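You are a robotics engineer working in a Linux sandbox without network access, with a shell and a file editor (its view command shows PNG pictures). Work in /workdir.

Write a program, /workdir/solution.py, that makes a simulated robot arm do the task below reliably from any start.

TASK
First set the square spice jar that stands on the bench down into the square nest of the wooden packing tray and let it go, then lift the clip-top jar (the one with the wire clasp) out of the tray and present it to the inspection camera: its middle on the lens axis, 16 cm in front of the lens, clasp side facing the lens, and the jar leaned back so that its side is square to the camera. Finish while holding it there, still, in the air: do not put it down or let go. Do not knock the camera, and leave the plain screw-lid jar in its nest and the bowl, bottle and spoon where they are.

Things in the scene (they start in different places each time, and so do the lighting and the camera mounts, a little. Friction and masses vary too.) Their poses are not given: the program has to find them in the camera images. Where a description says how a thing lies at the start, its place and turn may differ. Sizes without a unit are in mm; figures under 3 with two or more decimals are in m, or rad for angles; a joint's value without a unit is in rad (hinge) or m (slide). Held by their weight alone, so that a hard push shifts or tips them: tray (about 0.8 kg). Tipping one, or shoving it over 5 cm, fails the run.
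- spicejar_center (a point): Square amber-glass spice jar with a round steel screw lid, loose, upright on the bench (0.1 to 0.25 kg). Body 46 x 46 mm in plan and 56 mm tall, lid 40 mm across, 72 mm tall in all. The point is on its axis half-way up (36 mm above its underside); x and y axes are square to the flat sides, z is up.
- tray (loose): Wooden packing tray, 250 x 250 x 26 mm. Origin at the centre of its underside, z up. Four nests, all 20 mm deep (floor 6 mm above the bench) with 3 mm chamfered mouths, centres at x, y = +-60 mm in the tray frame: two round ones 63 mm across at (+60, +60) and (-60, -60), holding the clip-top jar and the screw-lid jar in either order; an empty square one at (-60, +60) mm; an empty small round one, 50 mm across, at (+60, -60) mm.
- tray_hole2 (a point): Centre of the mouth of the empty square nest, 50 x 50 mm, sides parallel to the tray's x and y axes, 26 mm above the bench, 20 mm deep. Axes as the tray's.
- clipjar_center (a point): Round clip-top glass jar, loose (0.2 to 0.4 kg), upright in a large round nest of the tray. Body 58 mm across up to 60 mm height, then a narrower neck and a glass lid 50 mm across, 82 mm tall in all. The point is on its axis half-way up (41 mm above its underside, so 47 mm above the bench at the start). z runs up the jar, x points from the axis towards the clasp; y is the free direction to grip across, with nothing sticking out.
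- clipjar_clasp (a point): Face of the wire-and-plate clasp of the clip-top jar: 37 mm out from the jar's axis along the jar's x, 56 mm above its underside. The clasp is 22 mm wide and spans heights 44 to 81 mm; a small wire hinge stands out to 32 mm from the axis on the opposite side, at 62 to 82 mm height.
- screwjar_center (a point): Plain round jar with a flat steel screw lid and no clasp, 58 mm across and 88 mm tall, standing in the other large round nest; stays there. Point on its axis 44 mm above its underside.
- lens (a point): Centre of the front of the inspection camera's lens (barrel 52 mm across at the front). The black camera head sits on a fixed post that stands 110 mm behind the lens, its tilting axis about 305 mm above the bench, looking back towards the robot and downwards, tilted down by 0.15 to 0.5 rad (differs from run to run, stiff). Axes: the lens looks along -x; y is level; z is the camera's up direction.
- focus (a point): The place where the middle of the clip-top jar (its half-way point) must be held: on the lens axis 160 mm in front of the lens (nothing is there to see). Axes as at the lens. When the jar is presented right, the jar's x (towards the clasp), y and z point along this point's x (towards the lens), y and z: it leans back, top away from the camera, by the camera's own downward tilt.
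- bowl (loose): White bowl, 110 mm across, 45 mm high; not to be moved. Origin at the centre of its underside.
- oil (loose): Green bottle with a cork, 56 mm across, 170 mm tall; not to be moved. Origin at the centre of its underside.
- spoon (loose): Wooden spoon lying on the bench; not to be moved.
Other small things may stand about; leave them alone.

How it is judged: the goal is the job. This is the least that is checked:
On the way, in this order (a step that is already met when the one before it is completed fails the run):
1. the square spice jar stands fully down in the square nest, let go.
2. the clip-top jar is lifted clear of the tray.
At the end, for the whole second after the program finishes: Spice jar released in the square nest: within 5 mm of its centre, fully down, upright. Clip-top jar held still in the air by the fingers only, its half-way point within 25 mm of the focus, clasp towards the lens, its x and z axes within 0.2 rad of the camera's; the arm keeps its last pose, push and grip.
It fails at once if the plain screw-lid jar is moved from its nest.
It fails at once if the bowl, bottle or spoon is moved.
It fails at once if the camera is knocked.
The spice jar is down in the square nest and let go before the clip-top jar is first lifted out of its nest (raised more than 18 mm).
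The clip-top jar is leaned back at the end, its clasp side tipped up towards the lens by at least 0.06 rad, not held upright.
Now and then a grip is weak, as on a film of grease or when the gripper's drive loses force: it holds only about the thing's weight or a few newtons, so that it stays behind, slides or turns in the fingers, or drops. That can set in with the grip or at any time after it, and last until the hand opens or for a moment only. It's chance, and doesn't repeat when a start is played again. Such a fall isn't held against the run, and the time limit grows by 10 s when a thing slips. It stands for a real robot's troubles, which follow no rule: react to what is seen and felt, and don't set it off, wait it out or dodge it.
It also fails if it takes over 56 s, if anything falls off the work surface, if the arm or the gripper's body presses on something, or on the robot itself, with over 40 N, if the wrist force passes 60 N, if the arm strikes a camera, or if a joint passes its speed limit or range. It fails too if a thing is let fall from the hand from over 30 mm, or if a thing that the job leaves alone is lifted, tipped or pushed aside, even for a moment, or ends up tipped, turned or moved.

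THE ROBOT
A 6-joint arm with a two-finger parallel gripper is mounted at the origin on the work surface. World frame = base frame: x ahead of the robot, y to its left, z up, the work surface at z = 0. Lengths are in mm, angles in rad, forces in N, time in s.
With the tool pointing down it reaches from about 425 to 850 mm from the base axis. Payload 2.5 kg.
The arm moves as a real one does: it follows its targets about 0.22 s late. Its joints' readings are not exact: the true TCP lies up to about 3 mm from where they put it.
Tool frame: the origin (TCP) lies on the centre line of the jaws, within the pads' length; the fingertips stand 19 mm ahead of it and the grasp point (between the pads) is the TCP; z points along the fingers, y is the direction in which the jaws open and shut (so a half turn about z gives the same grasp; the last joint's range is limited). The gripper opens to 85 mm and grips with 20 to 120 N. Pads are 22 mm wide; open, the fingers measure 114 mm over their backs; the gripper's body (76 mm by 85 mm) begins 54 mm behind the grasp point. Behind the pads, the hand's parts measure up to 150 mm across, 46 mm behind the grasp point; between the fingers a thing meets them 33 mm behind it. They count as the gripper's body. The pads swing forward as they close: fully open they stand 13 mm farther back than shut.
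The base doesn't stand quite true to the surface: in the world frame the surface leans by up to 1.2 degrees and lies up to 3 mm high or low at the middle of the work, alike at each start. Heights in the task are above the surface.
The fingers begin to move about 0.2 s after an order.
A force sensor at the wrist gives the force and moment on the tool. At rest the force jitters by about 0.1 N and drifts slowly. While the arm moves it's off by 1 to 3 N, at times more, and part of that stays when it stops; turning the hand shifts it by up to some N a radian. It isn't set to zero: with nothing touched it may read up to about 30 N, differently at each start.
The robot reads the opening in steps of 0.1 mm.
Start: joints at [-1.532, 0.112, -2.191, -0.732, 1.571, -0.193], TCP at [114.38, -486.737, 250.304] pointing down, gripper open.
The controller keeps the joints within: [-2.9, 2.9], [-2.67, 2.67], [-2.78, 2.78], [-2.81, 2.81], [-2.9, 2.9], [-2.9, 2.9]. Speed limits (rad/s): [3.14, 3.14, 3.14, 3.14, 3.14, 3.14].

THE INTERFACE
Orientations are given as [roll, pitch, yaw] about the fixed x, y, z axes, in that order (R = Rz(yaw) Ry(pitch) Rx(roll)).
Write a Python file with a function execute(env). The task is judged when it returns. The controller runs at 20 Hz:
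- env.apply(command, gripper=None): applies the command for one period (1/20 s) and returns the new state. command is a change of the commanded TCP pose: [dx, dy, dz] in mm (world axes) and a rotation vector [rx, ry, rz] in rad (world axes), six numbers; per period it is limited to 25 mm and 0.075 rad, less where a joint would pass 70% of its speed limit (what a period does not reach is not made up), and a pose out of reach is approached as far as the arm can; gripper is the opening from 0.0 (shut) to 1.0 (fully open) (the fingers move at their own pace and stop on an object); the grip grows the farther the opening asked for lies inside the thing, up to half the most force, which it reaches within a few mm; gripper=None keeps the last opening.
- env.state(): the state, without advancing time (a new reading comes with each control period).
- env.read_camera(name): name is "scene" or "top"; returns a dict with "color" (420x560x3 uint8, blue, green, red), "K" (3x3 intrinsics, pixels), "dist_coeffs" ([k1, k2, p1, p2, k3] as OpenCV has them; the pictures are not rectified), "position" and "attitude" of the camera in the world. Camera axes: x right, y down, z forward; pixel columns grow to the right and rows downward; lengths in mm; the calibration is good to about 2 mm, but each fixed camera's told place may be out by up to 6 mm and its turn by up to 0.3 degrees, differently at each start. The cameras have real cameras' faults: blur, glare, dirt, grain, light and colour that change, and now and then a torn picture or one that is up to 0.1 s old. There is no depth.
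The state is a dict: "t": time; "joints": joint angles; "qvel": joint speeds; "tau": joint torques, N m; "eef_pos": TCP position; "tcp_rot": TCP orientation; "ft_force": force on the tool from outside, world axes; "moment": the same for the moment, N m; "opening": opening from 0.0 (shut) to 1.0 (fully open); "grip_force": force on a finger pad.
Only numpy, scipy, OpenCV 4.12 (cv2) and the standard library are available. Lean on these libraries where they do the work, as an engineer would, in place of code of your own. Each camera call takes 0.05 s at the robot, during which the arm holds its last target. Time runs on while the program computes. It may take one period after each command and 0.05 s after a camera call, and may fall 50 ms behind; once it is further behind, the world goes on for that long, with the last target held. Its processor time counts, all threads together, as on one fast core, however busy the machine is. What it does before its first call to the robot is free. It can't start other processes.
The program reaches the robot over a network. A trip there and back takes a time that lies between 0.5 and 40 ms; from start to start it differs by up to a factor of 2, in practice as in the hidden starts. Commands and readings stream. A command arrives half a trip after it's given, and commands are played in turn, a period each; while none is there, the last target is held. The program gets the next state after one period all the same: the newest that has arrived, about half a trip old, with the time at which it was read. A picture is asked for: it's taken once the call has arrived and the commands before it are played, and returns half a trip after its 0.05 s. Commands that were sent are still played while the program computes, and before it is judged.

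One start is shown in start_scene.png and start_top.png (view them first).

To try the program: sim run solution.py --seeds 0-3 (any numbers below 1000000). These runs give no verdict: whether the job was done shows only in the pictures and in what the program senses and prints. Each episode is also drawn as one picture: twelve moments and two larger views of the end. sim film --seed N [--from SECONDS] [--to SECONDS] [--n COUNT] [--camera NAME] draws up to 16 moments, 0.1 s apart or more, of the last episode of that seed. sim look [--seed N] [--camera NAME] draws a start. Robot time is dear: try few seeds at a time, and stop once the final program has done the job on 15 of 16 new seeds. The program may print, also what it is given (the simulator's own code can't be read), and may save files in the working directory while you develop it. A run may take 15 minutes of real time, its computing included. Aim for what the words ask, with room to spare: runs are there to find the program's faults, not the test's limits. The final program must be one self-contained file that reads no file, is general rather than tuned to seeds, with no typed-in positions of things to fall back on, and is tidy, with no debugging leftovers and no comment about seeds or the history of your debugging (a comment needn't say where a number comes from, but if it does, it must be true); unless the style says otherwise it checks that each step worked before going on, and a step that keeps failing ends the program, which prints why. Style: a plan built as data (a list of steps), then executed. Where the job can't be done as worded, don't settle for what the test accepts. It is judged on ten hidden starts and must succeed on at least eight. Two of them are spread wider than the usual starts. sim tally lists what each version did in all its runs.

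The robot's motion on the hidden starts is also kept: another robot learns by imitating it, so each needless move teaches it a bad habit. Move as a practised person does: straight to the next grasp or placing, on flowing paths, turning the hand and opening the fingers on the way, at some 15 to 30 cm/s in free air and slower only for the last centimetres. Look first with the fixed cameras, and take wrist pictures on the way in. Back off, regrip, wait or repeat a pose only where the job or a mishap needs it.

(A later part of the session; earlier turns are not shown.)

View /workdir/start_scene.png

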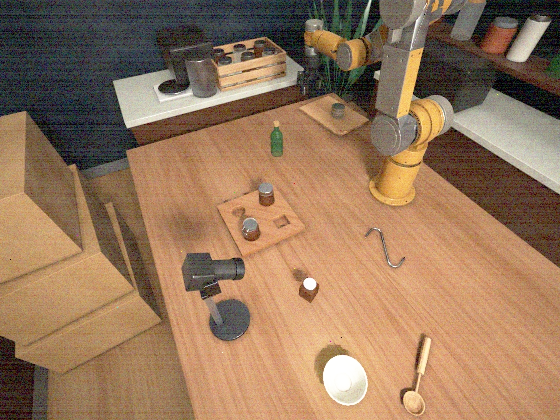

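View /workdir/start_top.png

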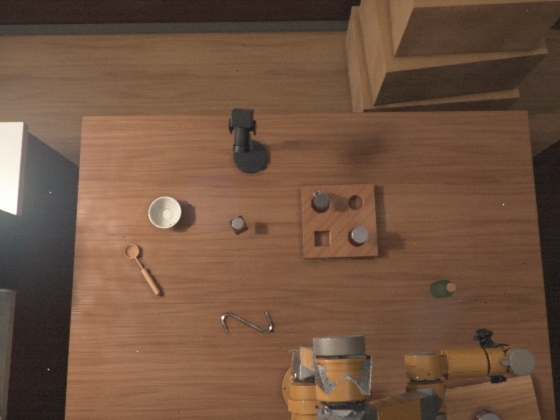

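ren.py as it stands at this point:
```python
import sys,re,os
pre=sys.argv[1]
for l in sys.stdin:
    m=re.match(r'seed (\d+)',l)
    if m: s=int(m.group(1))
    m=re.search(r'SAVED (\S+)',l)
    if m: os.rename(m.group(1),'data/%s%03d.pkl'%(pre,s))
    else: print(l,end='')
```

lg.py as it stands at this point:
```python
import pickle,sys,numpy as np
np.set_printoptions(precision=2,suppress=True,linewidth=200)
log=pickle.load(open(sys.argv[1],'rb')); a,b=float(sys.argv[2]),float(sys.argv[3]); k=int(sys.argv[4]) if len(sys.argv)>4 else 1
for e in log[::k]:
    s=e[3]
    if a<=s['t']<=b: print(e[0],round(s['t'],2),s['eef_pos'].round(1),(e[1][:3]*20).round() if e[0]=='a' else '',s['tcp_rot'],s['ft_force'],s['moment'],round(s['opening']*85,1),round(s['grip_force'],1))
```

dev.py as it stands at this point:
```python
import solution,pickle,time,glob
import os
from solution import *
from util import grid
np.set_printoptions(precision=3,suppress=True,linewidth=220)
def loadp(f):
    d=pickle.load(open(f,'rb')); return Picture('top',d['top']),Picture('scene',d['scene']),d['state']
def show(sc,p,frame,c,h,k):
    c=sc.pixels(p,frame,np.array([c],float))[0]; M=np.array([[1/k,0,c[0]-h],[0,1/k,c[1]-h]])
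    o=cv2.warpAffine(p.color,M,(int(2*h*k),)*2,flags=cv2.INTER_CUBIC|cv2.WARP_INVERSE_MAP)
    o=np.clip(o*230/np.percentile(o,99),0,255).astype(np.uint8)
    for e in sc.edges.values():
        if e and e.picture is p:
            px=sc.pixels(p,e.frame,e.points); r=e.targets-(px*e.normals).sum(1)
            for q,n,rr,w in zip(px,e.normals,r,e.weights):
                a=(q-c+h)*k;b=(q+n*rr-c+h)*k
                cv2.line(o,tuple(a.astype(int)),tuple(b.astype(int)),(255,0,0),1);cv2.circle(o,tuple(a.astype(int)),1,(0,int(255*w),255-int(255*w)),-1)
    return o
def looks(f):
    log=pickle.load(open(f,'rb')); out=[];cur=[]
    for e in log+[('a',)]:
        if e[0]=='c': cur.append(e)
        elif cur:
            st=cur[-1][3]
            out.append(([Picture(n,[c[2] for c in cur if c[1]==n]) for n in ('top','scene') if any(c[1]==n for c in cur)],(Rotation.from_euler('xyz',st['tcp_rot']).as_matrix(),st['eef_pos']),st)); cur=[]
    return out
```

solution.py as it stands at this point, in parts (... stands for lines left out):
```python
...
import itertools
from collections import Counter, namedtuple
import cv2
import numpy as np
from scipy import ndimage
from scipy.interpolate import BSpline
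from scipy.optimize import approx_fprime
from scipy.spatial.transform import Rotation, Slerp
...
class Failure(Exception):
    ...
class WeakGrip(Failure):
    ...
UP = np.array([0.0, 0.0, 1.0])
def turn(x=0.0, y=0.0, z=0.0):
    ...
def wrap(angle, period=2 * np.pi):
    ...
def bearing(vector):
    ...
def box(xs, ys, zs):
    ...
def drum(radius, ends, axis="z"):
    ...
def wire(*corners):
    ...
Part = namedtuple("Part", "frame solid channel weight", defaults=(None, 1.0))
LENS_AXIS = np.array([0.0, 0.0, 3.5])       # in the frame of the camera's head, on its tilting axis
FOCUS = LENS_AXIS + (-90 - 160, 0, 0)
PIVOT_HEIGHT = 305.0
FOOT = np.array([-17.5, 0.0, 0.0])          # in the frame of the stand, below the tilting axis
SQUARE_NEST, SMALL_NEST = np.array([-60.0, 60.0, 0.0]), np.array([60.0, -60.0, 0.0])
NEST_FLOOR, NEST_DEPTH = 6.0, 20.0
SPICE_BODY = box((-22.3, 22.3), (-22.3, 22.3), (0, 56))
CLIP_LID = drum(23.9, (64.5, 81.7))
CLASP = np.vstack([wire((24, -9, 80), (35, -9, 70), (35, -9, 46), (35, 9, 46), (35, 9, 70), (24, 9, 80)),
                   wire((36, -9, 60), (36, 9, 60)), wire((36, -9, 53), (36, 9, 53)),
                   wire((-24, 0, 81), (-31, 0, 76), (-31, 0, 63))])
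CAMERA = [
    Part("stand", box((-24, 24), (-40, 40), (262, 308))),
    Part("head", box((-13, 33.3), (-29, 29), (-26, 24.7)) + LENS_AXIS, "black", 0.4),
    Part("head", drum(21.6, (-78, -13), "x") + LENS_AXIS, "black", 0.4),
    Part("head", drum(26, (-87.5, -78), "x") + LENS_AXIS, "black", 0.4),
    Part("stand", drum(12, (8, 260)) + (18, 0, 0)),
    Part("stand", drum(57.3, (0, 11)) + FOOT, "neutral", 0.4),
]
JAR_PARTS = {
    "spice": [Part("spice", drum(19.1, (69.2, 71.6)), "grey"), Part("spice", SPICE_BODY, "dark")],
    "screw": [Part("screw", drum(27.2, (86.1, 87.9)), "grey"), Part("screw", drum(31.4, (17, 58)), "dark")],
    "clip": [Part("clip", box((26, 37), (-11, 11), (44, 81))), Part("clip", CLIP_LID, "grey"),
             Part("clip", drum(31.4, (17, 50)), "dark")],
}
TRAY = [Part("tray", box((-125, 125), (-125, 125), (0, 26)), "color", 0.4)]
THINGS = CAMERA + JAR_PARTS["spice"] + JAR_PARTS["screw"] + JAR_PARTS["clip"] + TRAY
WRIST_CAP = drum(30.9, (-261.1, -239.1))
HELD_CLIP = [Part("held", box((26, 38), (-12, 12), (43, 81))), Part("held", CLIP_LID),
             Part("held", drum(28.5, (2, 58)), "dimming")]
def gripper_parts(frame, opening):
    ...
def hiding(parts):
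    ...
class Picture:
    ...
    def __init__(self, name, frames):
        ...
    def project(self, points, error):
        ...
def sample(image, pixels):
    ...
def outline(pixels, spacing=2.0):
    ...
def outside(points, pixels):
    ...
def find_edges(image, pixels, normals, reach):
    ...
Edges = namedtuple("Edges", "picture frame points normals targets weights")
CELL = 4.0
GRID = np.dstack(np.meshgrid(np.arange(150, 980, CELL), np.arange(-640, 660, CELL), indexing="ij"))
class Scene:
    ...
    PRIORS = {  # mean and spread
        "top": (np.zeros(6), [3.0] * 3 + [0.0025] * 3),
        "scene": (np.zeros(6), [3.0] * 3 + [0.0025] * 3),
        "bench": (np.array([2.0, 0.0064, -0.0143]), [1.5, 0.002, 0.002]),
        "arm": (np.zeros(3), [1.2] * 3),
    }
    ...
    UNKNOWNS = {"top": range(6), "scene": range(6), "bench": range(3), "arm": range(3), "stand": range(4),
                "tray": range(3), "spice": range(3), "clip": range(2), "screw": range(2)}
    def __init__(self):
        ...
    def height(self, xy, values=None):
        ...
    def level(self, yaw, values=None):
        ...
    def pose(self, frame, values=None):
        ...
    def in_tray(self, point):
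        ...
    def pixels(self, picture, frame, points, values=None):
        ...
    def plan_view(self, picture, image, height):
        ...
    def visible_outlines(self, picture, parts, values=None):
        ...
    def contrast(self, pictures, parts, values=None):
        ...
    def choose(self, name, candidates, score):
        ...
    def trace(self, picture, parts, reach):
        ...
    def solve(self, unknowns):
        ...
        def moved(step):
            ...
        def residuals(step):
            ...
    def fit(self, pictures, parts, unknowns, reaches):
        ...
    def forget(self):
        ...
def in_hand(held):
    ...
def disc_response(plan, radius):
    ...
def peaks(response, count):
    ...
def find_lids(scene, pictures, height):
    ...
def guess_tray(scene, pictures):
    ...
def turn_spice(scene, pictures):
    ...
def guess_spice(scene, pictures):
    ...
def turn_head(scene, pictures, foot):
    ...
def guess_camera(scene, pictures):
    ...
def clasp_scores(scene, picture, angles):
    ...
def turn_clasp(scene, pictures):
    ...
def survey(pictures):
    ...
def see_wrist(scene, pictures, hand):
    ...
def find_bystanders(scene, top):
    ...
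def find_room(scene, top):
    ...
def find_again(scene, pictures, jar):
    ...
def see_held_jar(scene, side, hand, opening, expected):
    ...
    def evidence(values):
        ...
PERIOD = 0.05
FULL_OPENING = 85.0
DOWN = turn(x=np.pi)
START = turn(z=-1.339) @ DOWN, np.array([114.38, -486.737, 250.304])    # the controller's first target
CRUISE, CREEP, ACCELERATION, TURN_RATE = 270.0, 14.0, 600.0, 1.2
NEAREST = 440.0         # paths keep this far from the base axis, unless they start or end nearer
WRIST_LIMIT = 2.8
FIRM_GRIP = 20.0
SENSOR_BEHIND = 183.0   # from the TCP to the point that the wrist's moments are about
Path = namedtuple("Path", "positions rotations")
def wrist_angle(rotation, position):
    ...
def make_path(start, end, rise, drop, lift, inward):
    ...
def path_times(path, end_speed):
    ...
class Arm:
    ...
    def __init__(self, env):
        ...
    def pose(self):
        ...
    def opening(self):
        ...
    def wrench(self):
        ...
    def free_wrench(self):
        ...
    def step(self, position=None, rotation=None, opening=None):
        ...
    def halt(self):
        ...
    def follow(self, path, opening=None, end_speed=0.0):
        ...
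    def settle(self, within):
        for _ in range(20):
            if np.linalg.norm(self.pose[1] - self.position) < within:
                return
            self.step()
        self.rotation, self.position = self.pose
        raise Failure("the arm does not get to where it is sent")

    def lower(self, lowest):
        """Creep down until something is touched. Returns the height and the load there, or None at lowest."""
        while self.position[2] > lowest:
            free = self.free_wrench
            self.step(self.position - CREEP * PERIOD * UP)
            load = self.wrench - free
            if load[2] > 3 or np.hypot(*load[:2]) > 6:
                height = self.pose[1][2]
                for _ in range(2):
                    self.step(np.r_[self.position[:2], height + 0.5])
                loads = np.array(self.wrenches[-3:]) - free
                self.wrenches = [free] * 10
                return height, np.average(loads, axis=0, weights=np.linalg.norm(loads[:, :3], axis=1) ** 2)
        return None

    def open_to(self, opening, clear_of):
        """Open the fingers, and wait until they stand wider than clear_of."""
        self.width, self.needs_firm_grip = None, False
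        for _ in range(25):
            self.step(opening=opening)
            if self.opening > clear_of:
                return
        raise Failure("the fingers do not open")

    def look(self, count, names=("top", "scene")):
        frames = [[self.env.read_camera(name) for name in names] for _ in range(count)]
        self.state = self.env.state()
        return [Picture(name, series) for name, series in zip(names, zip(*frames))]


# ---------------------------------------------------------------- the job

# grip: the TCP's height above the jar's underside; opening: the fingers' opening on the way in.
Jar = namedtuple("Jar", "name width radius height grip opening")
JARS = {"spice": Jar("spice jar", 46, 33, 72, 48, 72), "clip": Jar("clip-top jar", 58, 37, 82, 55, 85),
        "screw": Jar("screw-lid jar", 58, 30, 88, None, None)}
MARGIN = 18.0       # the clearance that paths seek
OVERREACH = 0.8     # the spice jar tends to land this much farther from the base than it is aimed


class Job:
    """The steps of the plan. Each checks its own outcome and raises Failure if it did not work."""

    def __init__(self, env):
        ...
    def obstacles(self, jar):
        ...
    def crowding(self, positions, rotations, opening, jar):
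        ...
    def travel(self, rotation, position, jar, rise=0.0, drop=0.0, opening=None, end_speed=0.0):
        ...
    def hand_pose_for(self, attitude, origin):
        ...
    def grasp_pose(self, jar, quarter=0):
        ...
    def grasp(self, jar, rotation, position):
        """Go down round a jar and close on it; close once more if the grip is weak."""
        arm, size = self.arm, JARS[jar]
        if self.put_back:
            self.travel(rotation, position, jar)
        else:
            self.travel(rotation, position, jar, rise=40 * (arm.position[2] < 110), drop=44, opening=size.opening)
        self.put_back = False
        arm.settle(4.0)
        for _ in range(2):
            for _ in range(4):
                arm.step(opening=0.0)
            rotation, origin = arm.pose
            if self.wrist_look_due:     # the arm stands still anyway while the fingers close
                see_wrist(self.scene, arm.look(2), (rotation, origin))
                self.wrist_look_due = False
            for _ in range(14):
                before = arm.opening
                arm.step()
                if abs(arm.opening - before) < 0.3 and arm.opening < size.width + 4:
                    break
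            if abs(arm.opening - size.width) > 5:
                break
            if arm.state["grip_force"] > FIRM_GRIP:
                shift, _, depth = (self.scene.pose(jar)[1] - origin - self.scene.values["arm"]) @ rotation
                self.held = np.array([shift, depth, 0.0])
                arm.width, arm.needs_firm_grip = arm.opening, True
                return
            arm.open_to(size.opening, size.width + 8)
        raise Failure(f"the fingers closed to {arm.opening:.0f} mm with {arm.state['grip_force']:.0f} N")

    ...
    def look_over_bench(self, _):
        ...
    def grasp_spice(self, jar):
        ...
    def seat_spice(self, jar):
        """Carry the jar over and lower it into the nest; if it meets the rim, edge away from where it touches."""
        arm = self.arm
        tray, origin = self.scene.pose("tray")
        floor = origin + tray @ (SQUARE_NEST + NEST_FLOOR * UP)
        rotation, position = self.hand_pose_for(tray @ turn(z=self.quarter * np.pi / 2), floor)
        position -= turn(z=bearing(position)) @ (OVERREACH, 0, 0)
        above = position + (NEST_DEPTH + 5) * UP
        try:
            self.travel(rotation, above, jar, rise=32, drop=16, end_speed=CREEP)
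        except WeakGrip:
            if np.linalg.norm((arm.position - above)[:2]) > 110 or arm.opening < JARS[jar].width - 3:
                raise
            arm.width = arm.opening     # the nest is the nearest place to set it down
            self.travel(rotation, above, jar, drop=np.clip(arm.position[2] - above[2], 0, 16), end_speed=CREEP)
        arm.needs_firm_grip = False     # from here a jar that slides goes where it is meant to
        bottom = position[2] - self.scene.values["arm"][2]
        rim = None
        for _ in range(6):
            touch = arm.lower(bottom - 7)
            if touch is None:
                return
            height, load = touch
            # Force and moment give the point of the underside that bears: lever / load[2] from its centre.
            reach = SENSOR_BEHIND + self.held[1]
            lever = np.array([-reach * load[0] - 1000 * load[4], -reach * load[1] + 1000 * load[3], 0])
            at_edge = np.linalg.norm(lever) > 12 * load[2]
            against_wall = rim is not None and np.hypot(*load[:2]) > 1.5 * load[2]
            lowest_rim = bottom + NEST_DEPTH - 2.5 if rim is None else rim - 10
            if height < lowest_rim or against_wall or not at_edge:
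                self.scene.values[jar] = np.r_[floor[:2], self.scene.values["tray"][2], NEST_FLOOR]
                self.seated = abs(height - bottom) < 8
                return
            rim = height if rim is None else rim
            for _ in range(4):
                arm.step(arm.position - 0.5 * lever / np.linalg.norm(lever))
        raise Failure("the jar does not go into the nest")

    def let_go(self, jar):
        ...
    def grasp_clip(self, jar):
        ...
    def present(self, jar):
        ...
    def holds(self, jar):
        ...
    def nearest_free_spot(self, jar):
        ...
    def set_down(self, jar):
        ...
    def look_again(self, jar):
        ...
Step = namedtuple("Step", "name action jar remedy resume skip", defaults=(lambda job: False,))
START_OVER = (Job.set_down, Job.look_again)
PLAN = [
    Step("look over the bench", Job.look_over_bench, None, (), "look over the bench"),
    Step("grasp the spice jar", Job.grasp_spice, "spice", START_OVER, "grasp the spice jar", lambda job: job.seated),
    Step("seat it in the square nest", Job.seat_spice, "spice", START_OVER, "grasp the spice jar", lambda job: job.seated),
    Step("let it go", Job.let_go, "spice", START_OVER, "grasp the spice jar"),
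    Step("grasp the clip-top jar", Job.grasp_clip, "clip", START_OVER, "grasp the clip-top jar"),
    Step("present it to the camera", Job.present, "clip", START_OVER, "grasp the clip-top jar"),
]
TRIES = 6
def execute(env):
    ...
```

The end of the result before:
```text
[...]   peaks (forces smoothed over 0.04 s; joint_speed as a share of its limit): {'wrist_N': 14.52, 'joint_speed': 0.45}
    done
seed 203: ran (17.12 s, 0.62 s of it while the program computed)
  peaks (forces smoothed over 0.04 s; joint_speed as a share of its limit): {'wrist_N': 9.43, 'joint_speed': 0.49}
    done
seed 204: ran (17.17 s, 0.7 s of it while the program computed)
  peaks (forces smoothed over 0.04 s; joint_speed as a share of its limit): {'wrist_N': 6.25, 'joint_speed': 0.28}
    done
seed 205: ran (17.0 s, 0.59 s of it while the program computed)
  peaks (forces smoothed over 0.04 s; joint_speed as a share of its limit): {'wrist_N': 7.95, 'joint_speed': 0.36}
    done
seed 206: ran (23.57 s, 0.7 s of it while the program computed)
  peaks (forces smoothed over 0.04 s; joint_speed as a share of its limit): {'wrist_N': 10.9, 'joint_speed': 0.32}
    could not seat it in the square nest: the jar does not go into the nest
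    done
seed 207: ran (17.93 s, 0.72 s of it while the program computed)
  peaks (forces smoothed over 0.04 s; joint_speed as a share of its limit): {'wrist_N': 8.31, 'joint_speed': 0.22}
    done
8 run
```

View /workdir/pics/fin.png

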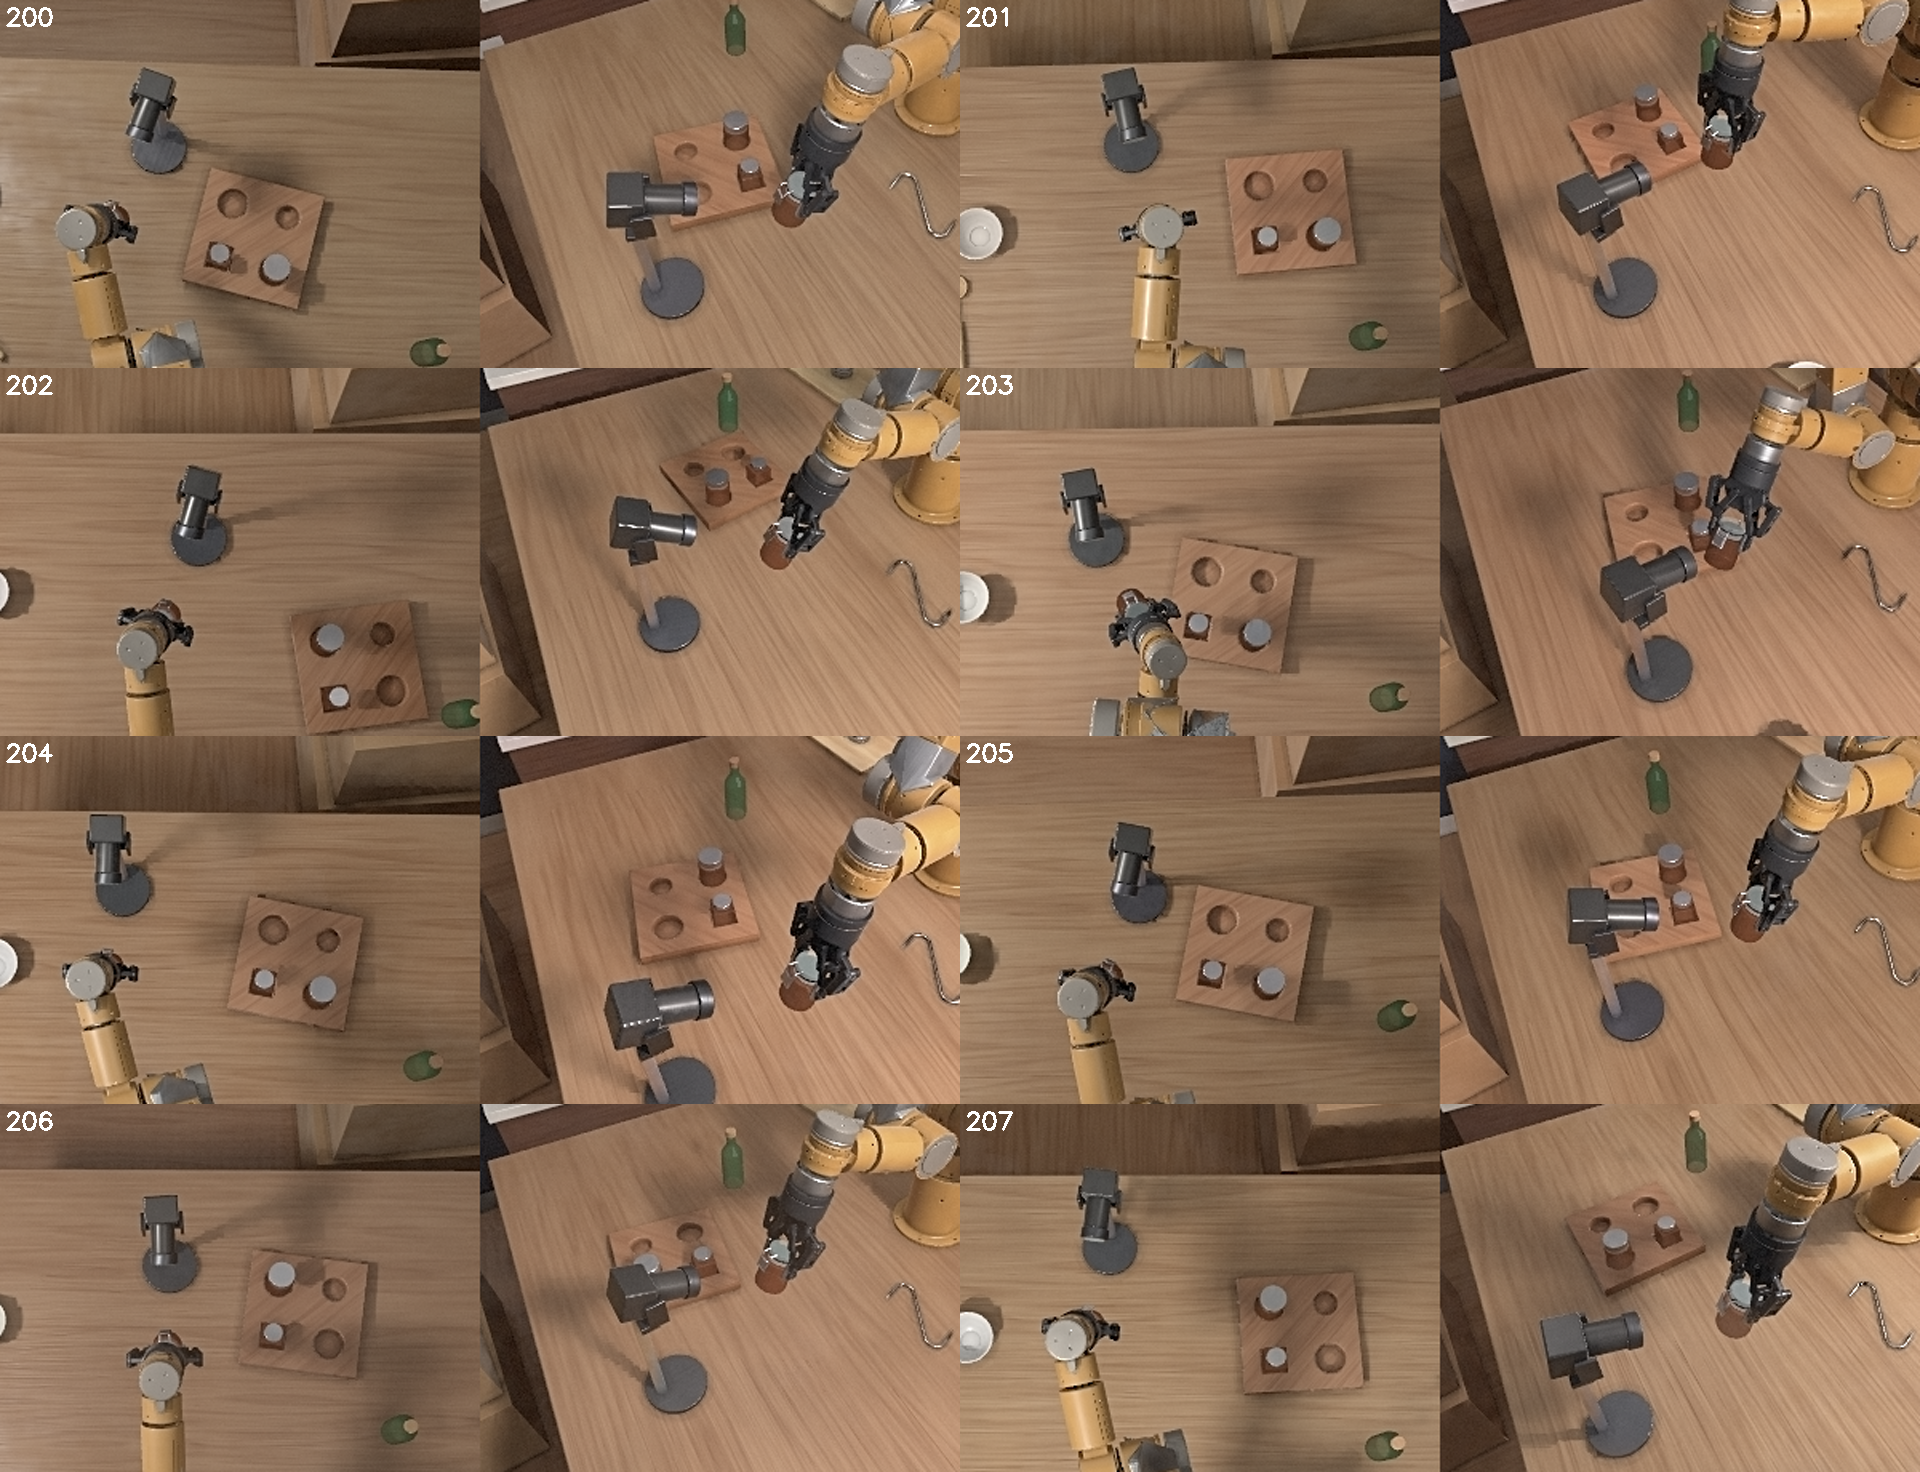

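```bash
cd /workdir; sim film --seed 206 --from 6 --to 13.5 --n 16; cat solution.py wrap.py > d3.py; sim run d3.py --seeds 206 | python3 ren.py s | grep -v "printed\|drawn"
```

```text
picture: /workdir/pics/part_2_206.png
seed 206: ran (24.14 s, 0.71 s of it while the program computed)
  peaks (forces smoothed over 0.04 s; joint_speed as a share of its limit): {'wrist_N': 11.91, 'joint_speed': 0.32}
      touch h=20.1 F [0.6 0.  2.5] lever [ 19. -39.] yaw 1.45 t 8.9
      touch h=20.1 F [-1.1 -0.1  3.6] lever [-19. -11.] yaw 1.45 t 9.4
      touch h=20.1 F [-1.4 -0.3  5. ] lever [-17.   2.] yaw 1.45 t 9.8
      touch h=20.0 F [-1.2  0.8  5.7] lever [13. 22.] yaw 1.45 t 10.3
      touch h=19.9 F [-1.8  0.8  9.3] lever [-17.  17.] yaw 1.45 t 11.0
      touch h=19.7 F [-2.2  0.1  5.3] lever [-10.  38.] yaw 1.45 t 11.6
    could not seat it in the square nest: the jar does not go into the nest
      touch h=-1.2 F [-4.   2.2  9.1] lever [-19. -21.] yaw 1.45 t 13.7
      held [-0.219 56.01   0.   ] [-0.219 54.347 -0.009]
    done
1 run
```

```bash
cd /workdir; python3 lg.py data/s206.pkl 4.9 6.3 2; python3 lg.py data/s206.pkl 8.2 13.8 2; cat > t16.py <<'E'
from dev import *
L=looks('data/s206.pkl'); sc=survey(L[0][0]); print(sc.values); see_wrist(sc,L[0][0][:1],L[0][1]); print(sc.values);see_wrist(sc,L[1][0],L[1][1]); print(sc.values)
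R,t=sc.pose('tray'); print(t+R@SQUARE_NEST, L[1][1][1])
o=[]
for p in L[0][0]: o+=[show(sc,p,'tray',(0,0,30),50,5),show(sc,p,'spice',(0,0,30),20,12.5)]
for p in L[1][0]: o+=[show(sc,p,('hand',1),(0,0,-250),25,10),show(sc,p,('hand',1),(0,0,0),25,10)]
cv2.imwrite('pics/a0.png',grid(o,4))
E
python3 t16.py
```

View /workdir/pics/a0.png

```text
a 4.98 [512.7 243.4  80. ] [  0.   0. -79.] [3.13 0.01 1.46] [13.8   5.1   5.65] [ 0.43 -0.41 -0.69] 72.0 0.0
a 5.08 [512.9 244.6  69.2] [  0.   0. -56.] [3.14 0.01 1.46] [13.43  4.13  4.34] [ 0.41 -0.4  -0.68] 72.0 0.0
a 5.18 [513.2 244.9  60.6] [  0.   0. -39.] [3.14 0.01 1.46] [15.01  5.18  4.68] [ 0.41 -0.4  -0.71] 72.0 0.0
a 5.28 [513.6 244.9  54.3] [  0.   0. -18.] [3.14 0.01 1.46] [15.04  4.51  4.94] [ 0.4  -0.4  -0.69] 72.0 0.0
a 5.38 [513.7 244.9  50.1] [0. 0. 0.] [3.13 0.01 1.46] [14.22  4.98  4.78] [ 0.42 -0.4  -0.69] 72.0 0.0
a 5.48 [513.8 244.9  48. ] [0. 0. 0.] [3.13 0.01 1.46] [14.48  4.83  5.52] [ 0.42 -0.4  -0.7 ] 72.0 0.0
a 5.58 [514.  245.   47.2] [0. 0. 0.] [3.13 0.01 1.46] [14.34  5.    5.39] [ 0.42 -0.4  -0.68] 72.0 0.0
c 5.69 [514.  245.   46.8]  [3.13 0.01 1.46] [14.26  4.82  5.39] [ 0.42 -0.39 -0.68] 57.9 0.0
c 5.79 [514.7 245.1  47.6]  [3.13 0.01 1.46] [15.25  4.12  8.23] [ 0.4  -0.54 -0.67] 44.7 66.7
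a 5.94 [514.7 245.1  47.2] [ 0.  0. 22.] [3.13 0.01 1.46] [13.    4.73  9.95] [ 0.3  -0.1  -0.68] 44.7 67.6
a 6.04 [514.7 245.1  47.2] [-0.  0. 72.] [3.13 0.01 1.46] [13.16  4.82  9.86] [ 0.31 -0.1  -0.69] 44.7 67.7
a 6.14 [513.5 244.7  47.4] [  0.  -0. 132.] [3.14 0.01 1.46] [14.8   4.48  3.31] [ 0.41 -0.42 -0.69] 44.7 67.1
a 6.24 [512.4 244.3  52.6] [  1.  -4. 132.] [3.14 0.02 1.46] [13.02  5.59  3.43] [ 0.41 -0.38 -0.68] 44.7 67.1
a 8.24 [ 564.4 -107.9   91.4] [  0.  -0. -26.] [3.14 0.01 1.45] [14.75  4.55  3.03] [ 0.39 -0.4  -0.68] 44.7 67.1
a 8.34 [ 564.6 -108.8   87.1] [  0.   0. -14.] [3.14 0.01 1.45] [14.07  4.75  4.18] [ 0.4  -0.4  -0.68] 44.7 67.1
a 8.44 [ 564.9 -109.3   84.3] [  0.   0. -14.] [3.14 0.01 1.45] [14.49  4.73  3.48] [ 0.4 -0.4 -0.7] 44.7 67.1
a 8.54 [ 565.2 -109.7   82.6] [  0.   0. -14.] [3.13 0.01 1.45] [14.62  5.15  3.32] [ 0.39 -0.4  -0.69] 44.7 67.1
a 8.64 [ 565.3 -109.9   81.1] [  0.   0. -14.] [3.13 0.01 1.45] [14.73  4.73  3.54] [ 0.41 -0.41 -0.7 ] 44.7 67.1
a 8.74 [ 565.3 -110.    79.7] [  0.   0. -14.] [3.13 0.01 1.45] [14.4   5.24  3.7 ] [ 0.41 -0.4  -0.69] 44.7 67.1
a 8.84 [ 565.7 -110.2   78.6] [  0.   0. -14.] [3.13 0.01 1.45] [13.67  5.59  6.86] [ 0.42 -0.21 -0.69] 44.7 67.5
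a 8.94 [ 566.  -110.5   77.6] [0. 0. 0.] [3.13 0.01 1.45] [17.62  3.59  3.92] [ 0.07 -1.23 -0.59] 44.7 66.9
a 9.04 [ 565.9 -110.5   77.7] [-4.  9.  0.] [3.13 0.01 1.45] [16.29  3.99  4.11] [ 0.15 -0.87 -0.61] 44.7 66.8
a 9.14 [ 565.9 -110.4   78.3] [-4.  9.  0.] [3.13 0.01 1.45] [16.54  4.01  3.39] [ 0.19 -0.88 -0.65] 44.7 66.8
a 9.24 [ 565.1 -110.1   78.7] [  0.   0. -14.] [3.13 0.01 1.45] [14.46  4.94  4.78] [ 0.35 -0.41 -0.7 ] 44.7 67.0
a 9.34 [ 564.7 -109.6   78.7] [  0.   0. -14.] [3.13 0.01 1.45] [14.37  4.35  7.31] [ 0.27 -0.35 -0.66] 44.7 67.3
a 9.44 [ 564.7 -109.2   78.7] [0. 0. 0.] [3.13 0.01 1.45] [13.95  4.37  7.08] [ 0.25 -0.27 -0.68] 44.7 67.3
a 9.54 [ 564.7 -108.9   78.6] [9. 5. 0.] [3.13 0.01 1.45] [14.13  4.61  7.41] [ 0.26 -0.32 -0.66] 44.7 67.4
a 9.64 [ 564.8 -108.5   78.6] [9. 5. 0.] [3.13 0.01 1.45] [14.25  4.54  7.79] [ 0.24 -0.28 -0.67] 44.7 67.4
a 9.74 [ 564.9 -107.8   78.6] [ 0.  0. 13.] [3.13 0.01 1.45] [13.74  3.92  8.45] [ 0.26 -0.21 -0.69] 44.7 67.5
a 9.84 [ 565.4 -107.4   78.6] [10. -1.  0.] [3.13 0.01 1.45] [13.94  4.31  7.42] [ 0.26 -0.25 -0.68] 44.7 67.5
a 9.94 [ 565.7 -107.2   78.6] [10. -1.  0.] [3.13 0.01 1.45] [13.77  4.96  6.61] [ 0.34 -0.23 -0.68] 44.7 67.5
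a 10.04 [ 566.3 -107.    78.6] [  0.   0. -14.] [3.14 0.01 1.45] [14.09  5.56  4.66] [ 0.41 -0.35 -0.68] 44.7 67.1
a 10.14 [ 567.2 -107.2   79. ] [  0.   0. -14.] [3.13 0.01 1.45] [13.91  4.87  4.15] [ 0.42 -0.38 -0.68] 44.7 67.0
a 10.24 [ 567.8 -107.3   78.5] [  0.   0. -14.] [3.13 0.01 1.45] [12.54  5.14  8.64] [ 0.45 -0.18 -0.68] 44.7 67.6
a 10.34 [ 568.8 -107.6   78.5] [0. 0. 0.] [3.13 0.01 1.45] [12.75  5.82 11.92] [ 0.73 -0.05 -0.65] 44.7 67.9
a 10.44 [ 568.9 -107.6   78.5] [-5. -9.  0.] [3.13 0.01 1.45] [12.96  5.6  11.26] [ 0.67 -0.09 -0.65] 44.7 67.8
a 10.54 [ 568.8 -107.5   78.5] [-5. -9.  0.] [3.13 0.01 1.45] [14.76  5.27  7.  ] [ 0.49 -0.5  -0.7 ] 44.7 67.5
a 10.64 [ 568.4 -107.6   78.6] [  0.   0. -14.] [3.13 0.01 1.45] [14.61  5.28  5.72] [ 0.5  -0.45 -0.69] 44.7 67.2
a 10.74 [ 568.  -108.    78.5] [  0.   0. -14.] [3.13 0.01 1.45] [14.41  5.31  7.77] [ 0.64 -0.48 -0.69] 44.7 67.3
a 10.84 [ 567.9 -108.5   78.5] [  0.   0. -14.] [3.13 0.01 1.45] [13.42  5.87  9.3 ] [ 0.74 -0.23 -0.68] 44.7 67.4
a 10.94 [ 568.6 -109.    78.4] [ 0.  0. 97.] [3.13 0.01 1.45] [12.56  5.96 16.23] [ 0.94  0.12 -0.64] 44.8 68.4
a 11.04 [ 568.8 -109.2   78.4] [ 7. -7.  0.] [3.13 0.01 1.45] [13.05  6.36 15.78] [ 0.94 -0.08 -0.67] 44.8 68.6
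a 11.14 [ 568.4 -109.2   78.5] [ 7. -7.  0.] [3.13 0.01 1.45] [14.86  5.23 10.36] [ 0.61 -0.59 -0.7 ] 44.7 67.6
a 11.24 [ 567.9 -109.3   78.5] [  0.   0. -14.] [3.13 0.01 1.45] [14.94  5.61  9.96] [ 0.63 -0.6  -0.71] 44.7 67.6
a 11.34 [ 568.  -109.6   78.4] [  0.   0. -14.] [3.13 0.01 1.45] [14.09  6.29 10.46] [ 0.84 -0.3  -0.67] 44.7 67.7
a 11.44 [ 568.2 -110.2   78.4] [  0.   0. -14.] [3.13 0.01 1.45] [13.48  5.98  9.79] [ 0.75 -0.22 -0.67] 44.7 67.6
a 11.54 [ 568.9 -110.6   78.1] [ 0.  0. 81.] [3.13 0.01 1.45] [12.25  5.93 15.69] [ 0.92  0.1  -0.64] 44.8 68.3
a 11.64 [ 569.2 -110.7   78. ] [  2. -10.   0.] [3.13 0.01 1.45] [13.5   6.04 14.15] [ 0.86 -0.22 -0.67] 44.8 68.4
a 11.74 [ 569.1 -110.7   78.1] [  2. -10.   0.] [3.13 0.01 1.45] [15.46  5.81 10.93] [ 0.8  -0.62 -0.7 ] 44.7 67.9
a 11.84 [ 566.8 -111.    76. ] [-8.  6. -0.] [3.14 0.01 1.45] [13.69  5.04  2.5 ] [ 0.41 -0.32 -0.69] 44.7 66.9
a 11.94 [ 567.5 -111.8   77. ] [-21.  17.   0.] [3.14 0.01 1.45] [14.66  4.62  4.17] [ 0.39 -0.44 -0.69] 44.7 66.9
a 12.04 [ 567.3 -111.7   77.6] [  0.   0. -14.] [3.14 0.01 1.45] [14.6   4.91  3.18] [ 0.42 -0.41 -0.7 ] 44.7 66.9
a 12.14 [ 566.7 -111.6   78.1] [  0.   0. -14.] [3.14 0.01 1.45] [14.41  4.87  3.83] [ 0.41 -0.38 -0.7 ] 44.7 66.9
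a 12.24 [ 566.3 -111.4   78.1] [  0.   0. -14.] [3.13 0.01 1.45] [13.94  5.19  3.66] [ 0.4  -0.38 -0.68] 44.7 66.9
a 12.34 [ 566.8 -111.4   78. ] [  0.   0. -14.] [3.13 0.01 1.45] [13.96  4.88  4.03] [ 0.4  -0.41 -0.67] 44.7 66.9
a 12.44 [ 566.3 -110.9   76.1] [  0.   0. -14.] [3.13 0.01 1.45] [14.27  5.33  3.88] [ 0.42 -0.39 -0.68] 44.7 66.9
a 12.54 [ 566.2 -110.7   74.4] [  0.   0. -14.] [3.13 0.01 1.45] [14.26  4.63  3.99] [ 0.36 -0.48 -0.66] 44.7 66.9
a 12.64 [ 566.1 -110.6   72.9] [  0.   0. -14.] [3.13 0.01 1.45] [14.91  4.51  3.72] [ 0.25 -0.61 -0.65] 44.7 66.9
a 12.74 [ 566.1 -110.6   71.5] [  0.   0. -14.] [3.13 0.01 1.45] [16.15  3.91  4.89] [ 0.13 -0.83 -0.64] 44.7 66.9
a 12.84 [ 566.1 -110.6   70.2] [  0.   0. -14.] [3.13 0.01 1.45] [16.36  3.24  4.52] [ 0.06 -0.93 -0.6 ] 44.7 67.0
a 12.94 [ 566.1 -110.6   68.7] [  0.   0. -14.] [3.13 0.01 1.45] [16.41  3.5   4.79] [-0.02 -0.92 -0.6 ] 44.7 67.0
a 13.04 [ 566.2 -110.7   67.3] [  0.   0. -14.] [3.13 0.01 1.45] [16.44  2.82  4.8 ] [-0.07 -0.91 -0.58] 44.7 67.0
a 13.14 [ 566.2 -110.7   65.8] [  0.   0. -14.] [3.13 0.01 1.45] [17.07  2.46  4.95] [-0.15 -0.94 -0.59] 44.7 67.0
a 13.24 [ 566.2 -110.7   64.4] [  0.   0. -14.] [3.13 0.01 1.45] [16.56  1.98  4.94] [-0.21 -0.95 -0.56] 44.7 67.0
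a 13.34 [ 566.1 -110.5   62.9] [  0.   0. -14.] [3.13 0.01 1.45] [16.4   2.51  5.11] [-0.17 -0.86 -0.58] 44.7 67.0
a 13.44 [ 566.  -110.4   61.4] [  0.   0. -14.] [3.13 0.01 1.45] [16.47  2.81  4.97] [-0.17 -0.86 -0.59] 44.7 67.0
a 13.54 [ 566.  -110.4   60. ] [  0.   0. -14.] [3.13 0.01 1.45] [16.54  2.72  4.98] [-0.16 -0.82 -0.59] 44.7 67.0
a 13.64 [ 566.1 -110.4   58.7] [  0.   0. -14.] [3.13 0.01 1.45] [12.71  5.4  12.15] [ 0.14  0.01 -0.65] 44.7 68.0
a 13.74 [ 567.  -110.5   58.7] [0. 0. 0.] [3.13 0.01 1.45] [12.7   4.65 15.26] [ 0.21  0.28 -0.7 ] 44.7 68.3
{'top': array([ 0.117,  0.309,  1.157,  0.   , -0.001, -0.001]), 'scene': array([-0.107, -0.317,  1.726, -0.001,  0.001,  0.001]), 'bench': array([ 1.285,  0.006, -0.014]), 'arm': array([ 0.,  0., -0.]), 'tray': array([ 616.494, -175.707,   -0.122,    0.   ]), 'clip': array([ 549.84 , -227.839,    0.558,    6.   ]), 'screw': array([ 683.196, -123.439,    0.   ,    6.   ]), 'spice': array([514.127, 245.661,   1.461,   0.   ]), 'stand': array([739.724, 112.891,   0.026,   0.35 ]), 'spice at start': array([514.127, 245.661,   1.461,   0.   ]), 'clip at start': array([ 549.84 , -227.839,    0.558,    6.   ])}
{'top': array([ 0.261, -0.275,  2.436, -0.001, -0.001, -0.001]), 'scene': array([-0.   , -1.099,  1.957, -0.001,  0.001,  0.002]), 'bench': array([ 1.364,  0.006, -0.014]), 'arm': array([-0.028,  0.297, -0.288]), 'tray': array([ 616.779, -177.394,   -0.122,    0.   ]), 'clip': array([ 550.113, -229.564,    0.558,    6.   ]), 'screw': array([ 683.488, -125.072,    0.   ,    6.   ]), 'spice': array([514.21 , 244.226,   1.461,   0.   ]), 'stand': array([739.978, 111.451,   0.026,   0.349]), 'spice at start': array([514.127, 245.661,   1.461,   0.   ]), 'clip at start': array([ 549.84 , -227.839,    0.558,    6.   ])}
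{'top': array([-0.686,  0.549,  3.647, -0.001, -0.003, -0.002]), 'scene': array([ 2.282, -2.136,  1.283, -0.001,  0.001,  0.001]), 'bench': array([ 0.999,  0.006, -0.014]), 'arm': array([-0.257,  0.263, -0.147]), 'tray': array([ 618.25 , -178.086,   -0.123,    0.   ]), 'clip': array([ 551.474, -230.179,    0.558,    6.   ]), 'screw': array([ 685.033, -125.79 ,    0.   ,    6.   ]), 'spice': array([516.145, 243.89 ,   1.46 ,   0.   ]), 'stand': array([741.798, 110.862,   0.023,   0.348]), 'spice at start': array([514.127, 245.661,   1.461,   0.   ]), 'clip at start': array([ 549.84 , -227.839,    0.558,    6.   ])}
[ 566.08  -111.177    2.955] [514.718 245.083  47.553]
```

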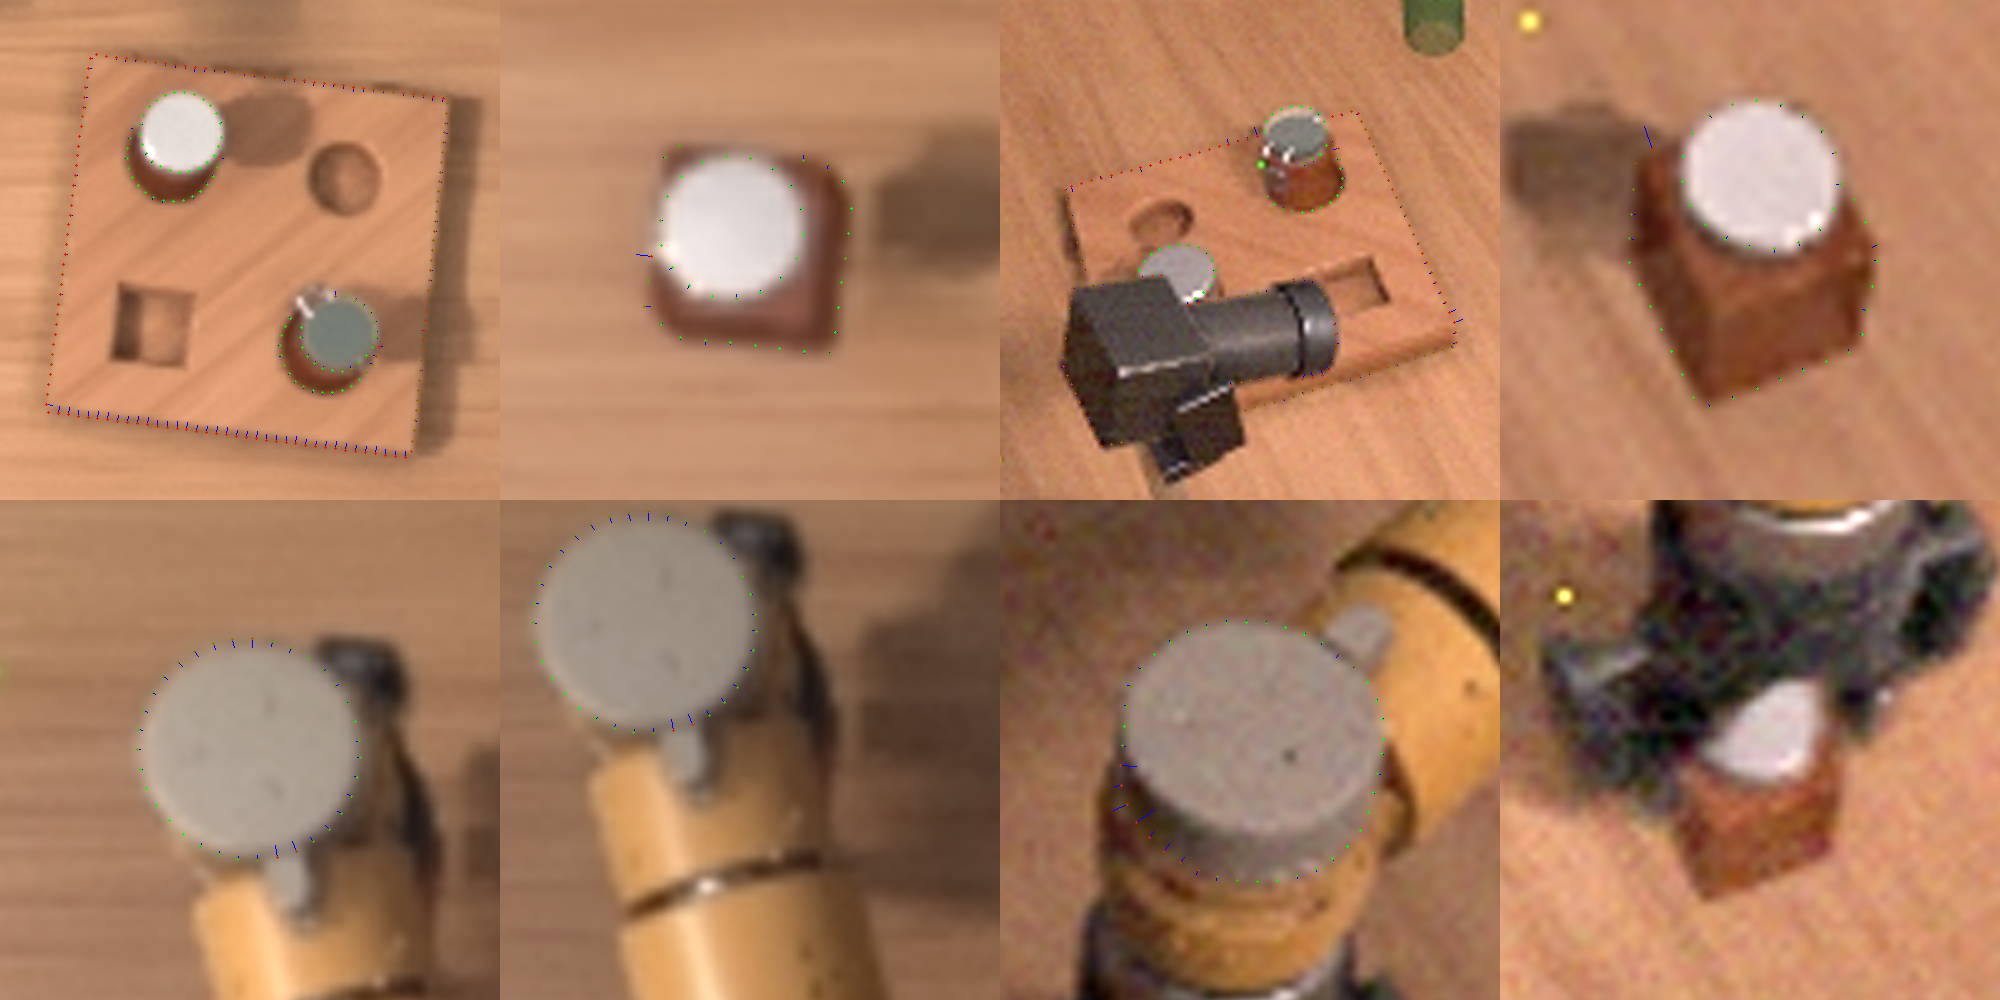

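```bash
cd /workdir; python3 - <<'E'
s=open('solution.py').read()
def rep(a,b):
    global s
    assert s.count(a)==1,(s.count(a),a); s=s.replace(a,b)
rep("OVERREACH = 0.8     # the spice jar tends to land this much farther from the base than it is aimed","SEATING_BIAS = 1.0  # the spice jar tends to land this much farther along the tool's x than it is aimed")
rep("position -= turn(z=bearing(position)) @ (OVERREACH, 0, 0)","position -= SEATING_BIAS * rotation[:, 0]")
a=s.index("    def lower(self");b=s.index("    def open_to(self")
s=s[:a]+'''    def lower(self, lowest):
        """Creep down, yielding to pushes from the side, until something bears from below.

        Returns the height and the load there, or None if nothing did down to lowest.
        """
        while self.position[2] > lowest:
            free = self.free_wrench
            self.step(self.position - CREEP * PERIOD * UP)
            load = self.wrench - free
            if load[2] > 3.5 or np.hypot(*load[:2]) > 5:
                height = self.pose[1][2]
                for _ in range(3):
                    self.step(np.r_[self.position[:2], height + 0.3])
                loads = np.array(self.wrenches[-4:]) - free
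                self.wrenches = [free] * 10
                if loads[-2:, 2].mean() > 2.5:
                    return height, np.average(loads, axis=0, weights=loads[:, 2] ** 2)
                self.step(self.position + np.r_[np.clip(0.4 * loads[-2:, :2].mean(0), -1.5, 1.5), 0])
        return None

    def edge_over(self, shift):
        """Take the weight off what was touched and move a little to the side."""
        start, wrenches = self.position, list(self.wrenches)
        for part in (0, 0, 0.5, 1, 1, 1):
            self.step(start + 1.8 * UP + part * shift)
        self.wrenches = wrenches

'''+s[b:]
rep('''            against_wall = rim is not None and np.hypot(*load[:2]) > 1.5 * load[2]
''','')
rep(" or against_wall or "," or ")
rep('''            for _ in range(4):
                arm.step(arm.position - 0.5 * lever / np.linalg.norm(lever))
''','''            arm.edge_over(-2.2 * lever / np.linalg.norm(lever))
''')
open('solution.py','w').write(s)
E
run(){ (sed "s/position -= SEATING_BIAS \* rotation\[:, 0\]/position -= SEATING_BIAS * rotation[:, 0] - np.array($2)/" solution.py; cat wrap.py) > i$1.py; echo "== $2"; sim run i$1.py --seeds $1 | python3 ren.py s | grep -v "printed\|drawn\|1 run\|crowding 1[567]"; }
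run 206 "[0,0,0]"; run 206 "[-1,2,0]"; run 41 "[-4,0,0]"; run 42 "[3.5,-3.5,0]"; run 43 "[0,6,0]"
```

```text
== [0,0,0]
seed 206: ran (17.64 s, 0.58 s of it while the program computed)
  peaks (forces smoothed over 0.04 s; joint_speed as a share of its limit): {'wrist_N': 9.99, 'joint_speed': 0.32}
      touch h=0.2 F [-4.7  1.4 10.6] lever [ -7. -12.] yaw 1.45 t 10.4
      held [-0.132 55.942  0.   ] [-0.132 53.738 -0.016]
    done
== [-1,2,0]
seed 206: ran (13.82 s, 0.55 s of it while the program computed)
  peaks (forces smoothed over 0.04 s; joint_speed as a share of its limit): {'wrist_N': 5.79, 'joint_speed': 0.2}
      touch h=20.1 F [-1.3  0.4  7.5] lever [2. 7.] yaw 1.45 t 9.0
    could not let it go: the jar was not felt to stand on the nest's floor
    stopped: the spice jar is not seen standing upright
== [-4,0,0]
seed 41: ran (18.8 s, 0.62 s of it while the program computed)
  peaks (forces smoothed over 0.04 s; joint_speed as a share of its limit): {'wrist_N': 7.91, 'joint_speed': 0.35}
      touch h=19.7 F [-0.9  0.7  9.1] lever [-23. -12.] yaw 0.23 t 9.9
      touch h=-0.3 F [-2.2  2.3  8.7] lever [  2. -13.] yaw 0.23 t 12.2
      crowding 18 at t=12.4
      held [-0.07  55.935  0.   ] [-0.07  53.965  0.011]
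    done
== [3.5,-3.5,0]
seed 42: ran (31.8 s, 0.81 s of it while the program computed)
  peaks (forces smoothed over 0.04 s; joint_speed as a share of its limit): {'wrist_N': 14.75, 'joint_speed': 0.23}
      touch h=19.8 F [-1.   0.7 10.1] lever [-1. -5.] yaw 0.14 t 8.9
    could not let it go: the jar was not felt to stand on the nest's floor
      crowding 5 at t=9.3
      touch h=18.9 F [-0.9  0.9  7.6] lever [ 25. -33.] yaw 0.14 t 17.0
      touch h=14.3 F [-5.5  0.9 10.1] lever [ 25. -11.] yaw 0.14 t 18.2
      touch h=13.6 F [-5.6  1.5 10.3] lever [ 33. -18.] yaw 0.14 t 19.1
      touch h=12.4 F [-7.1  1.5 12.9] lever [ 36. -14.] yaw 0.14 t 20.0
      touch h=11.1 F [-7.3  2.6 12.7] lever [ 42. -13.] yaw 0.14 t 21.0
      touch h=9.7 F [-7.3  2.1 12.7] lever [45. -8.] yaw 0.14 t 21.9
    could not seat it in the square nest: the jar does not go into the nest
      touch h=-1.5 F [-1.5  0.2  6.7] lever [38.  7.] yaw 0.14 t 23.9
      touch h=15.8 F [-4.5  3.3  9.7] lever [27. -7.] yaw 0.14 t 27.1
    could not let it go: the jar was not felt to stand on the nest's floor
      crowding 4 at t=27.4
    stopped: the spice jar is not seen standing upright
== [0,6,0]
seed 43: ran (19.42 s, 0.55 s of it while the program computed)
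  peaks (forces smoothed over 0.04 s; joint_speed as a share of its limit): {'wrist_N': 10.87, 'joint_speed': 0.25}
      touch h=20.4 F [-1.6  0.7 11. ] lever [-10.  14.] yaw 0.24 t 8.6
      touch h=20.4 F [-1.6  0.4  9.6] lever [ 4. 15.] yaw 0.24 t 9.4
      touch h=20.4 F [-1.6  0.1  9.2] lever [26. 10.] yaw 0.24 t 10.3
      touch h=0.5 F [-2.   2.5 10.7] lever [ -7. -20.] yaw 0.24 t 12.5
      crowding 18 at t=12.8
      held [-0.024 55.927  0.   ] [-0.024 56.131  0.01 ]
    done
```

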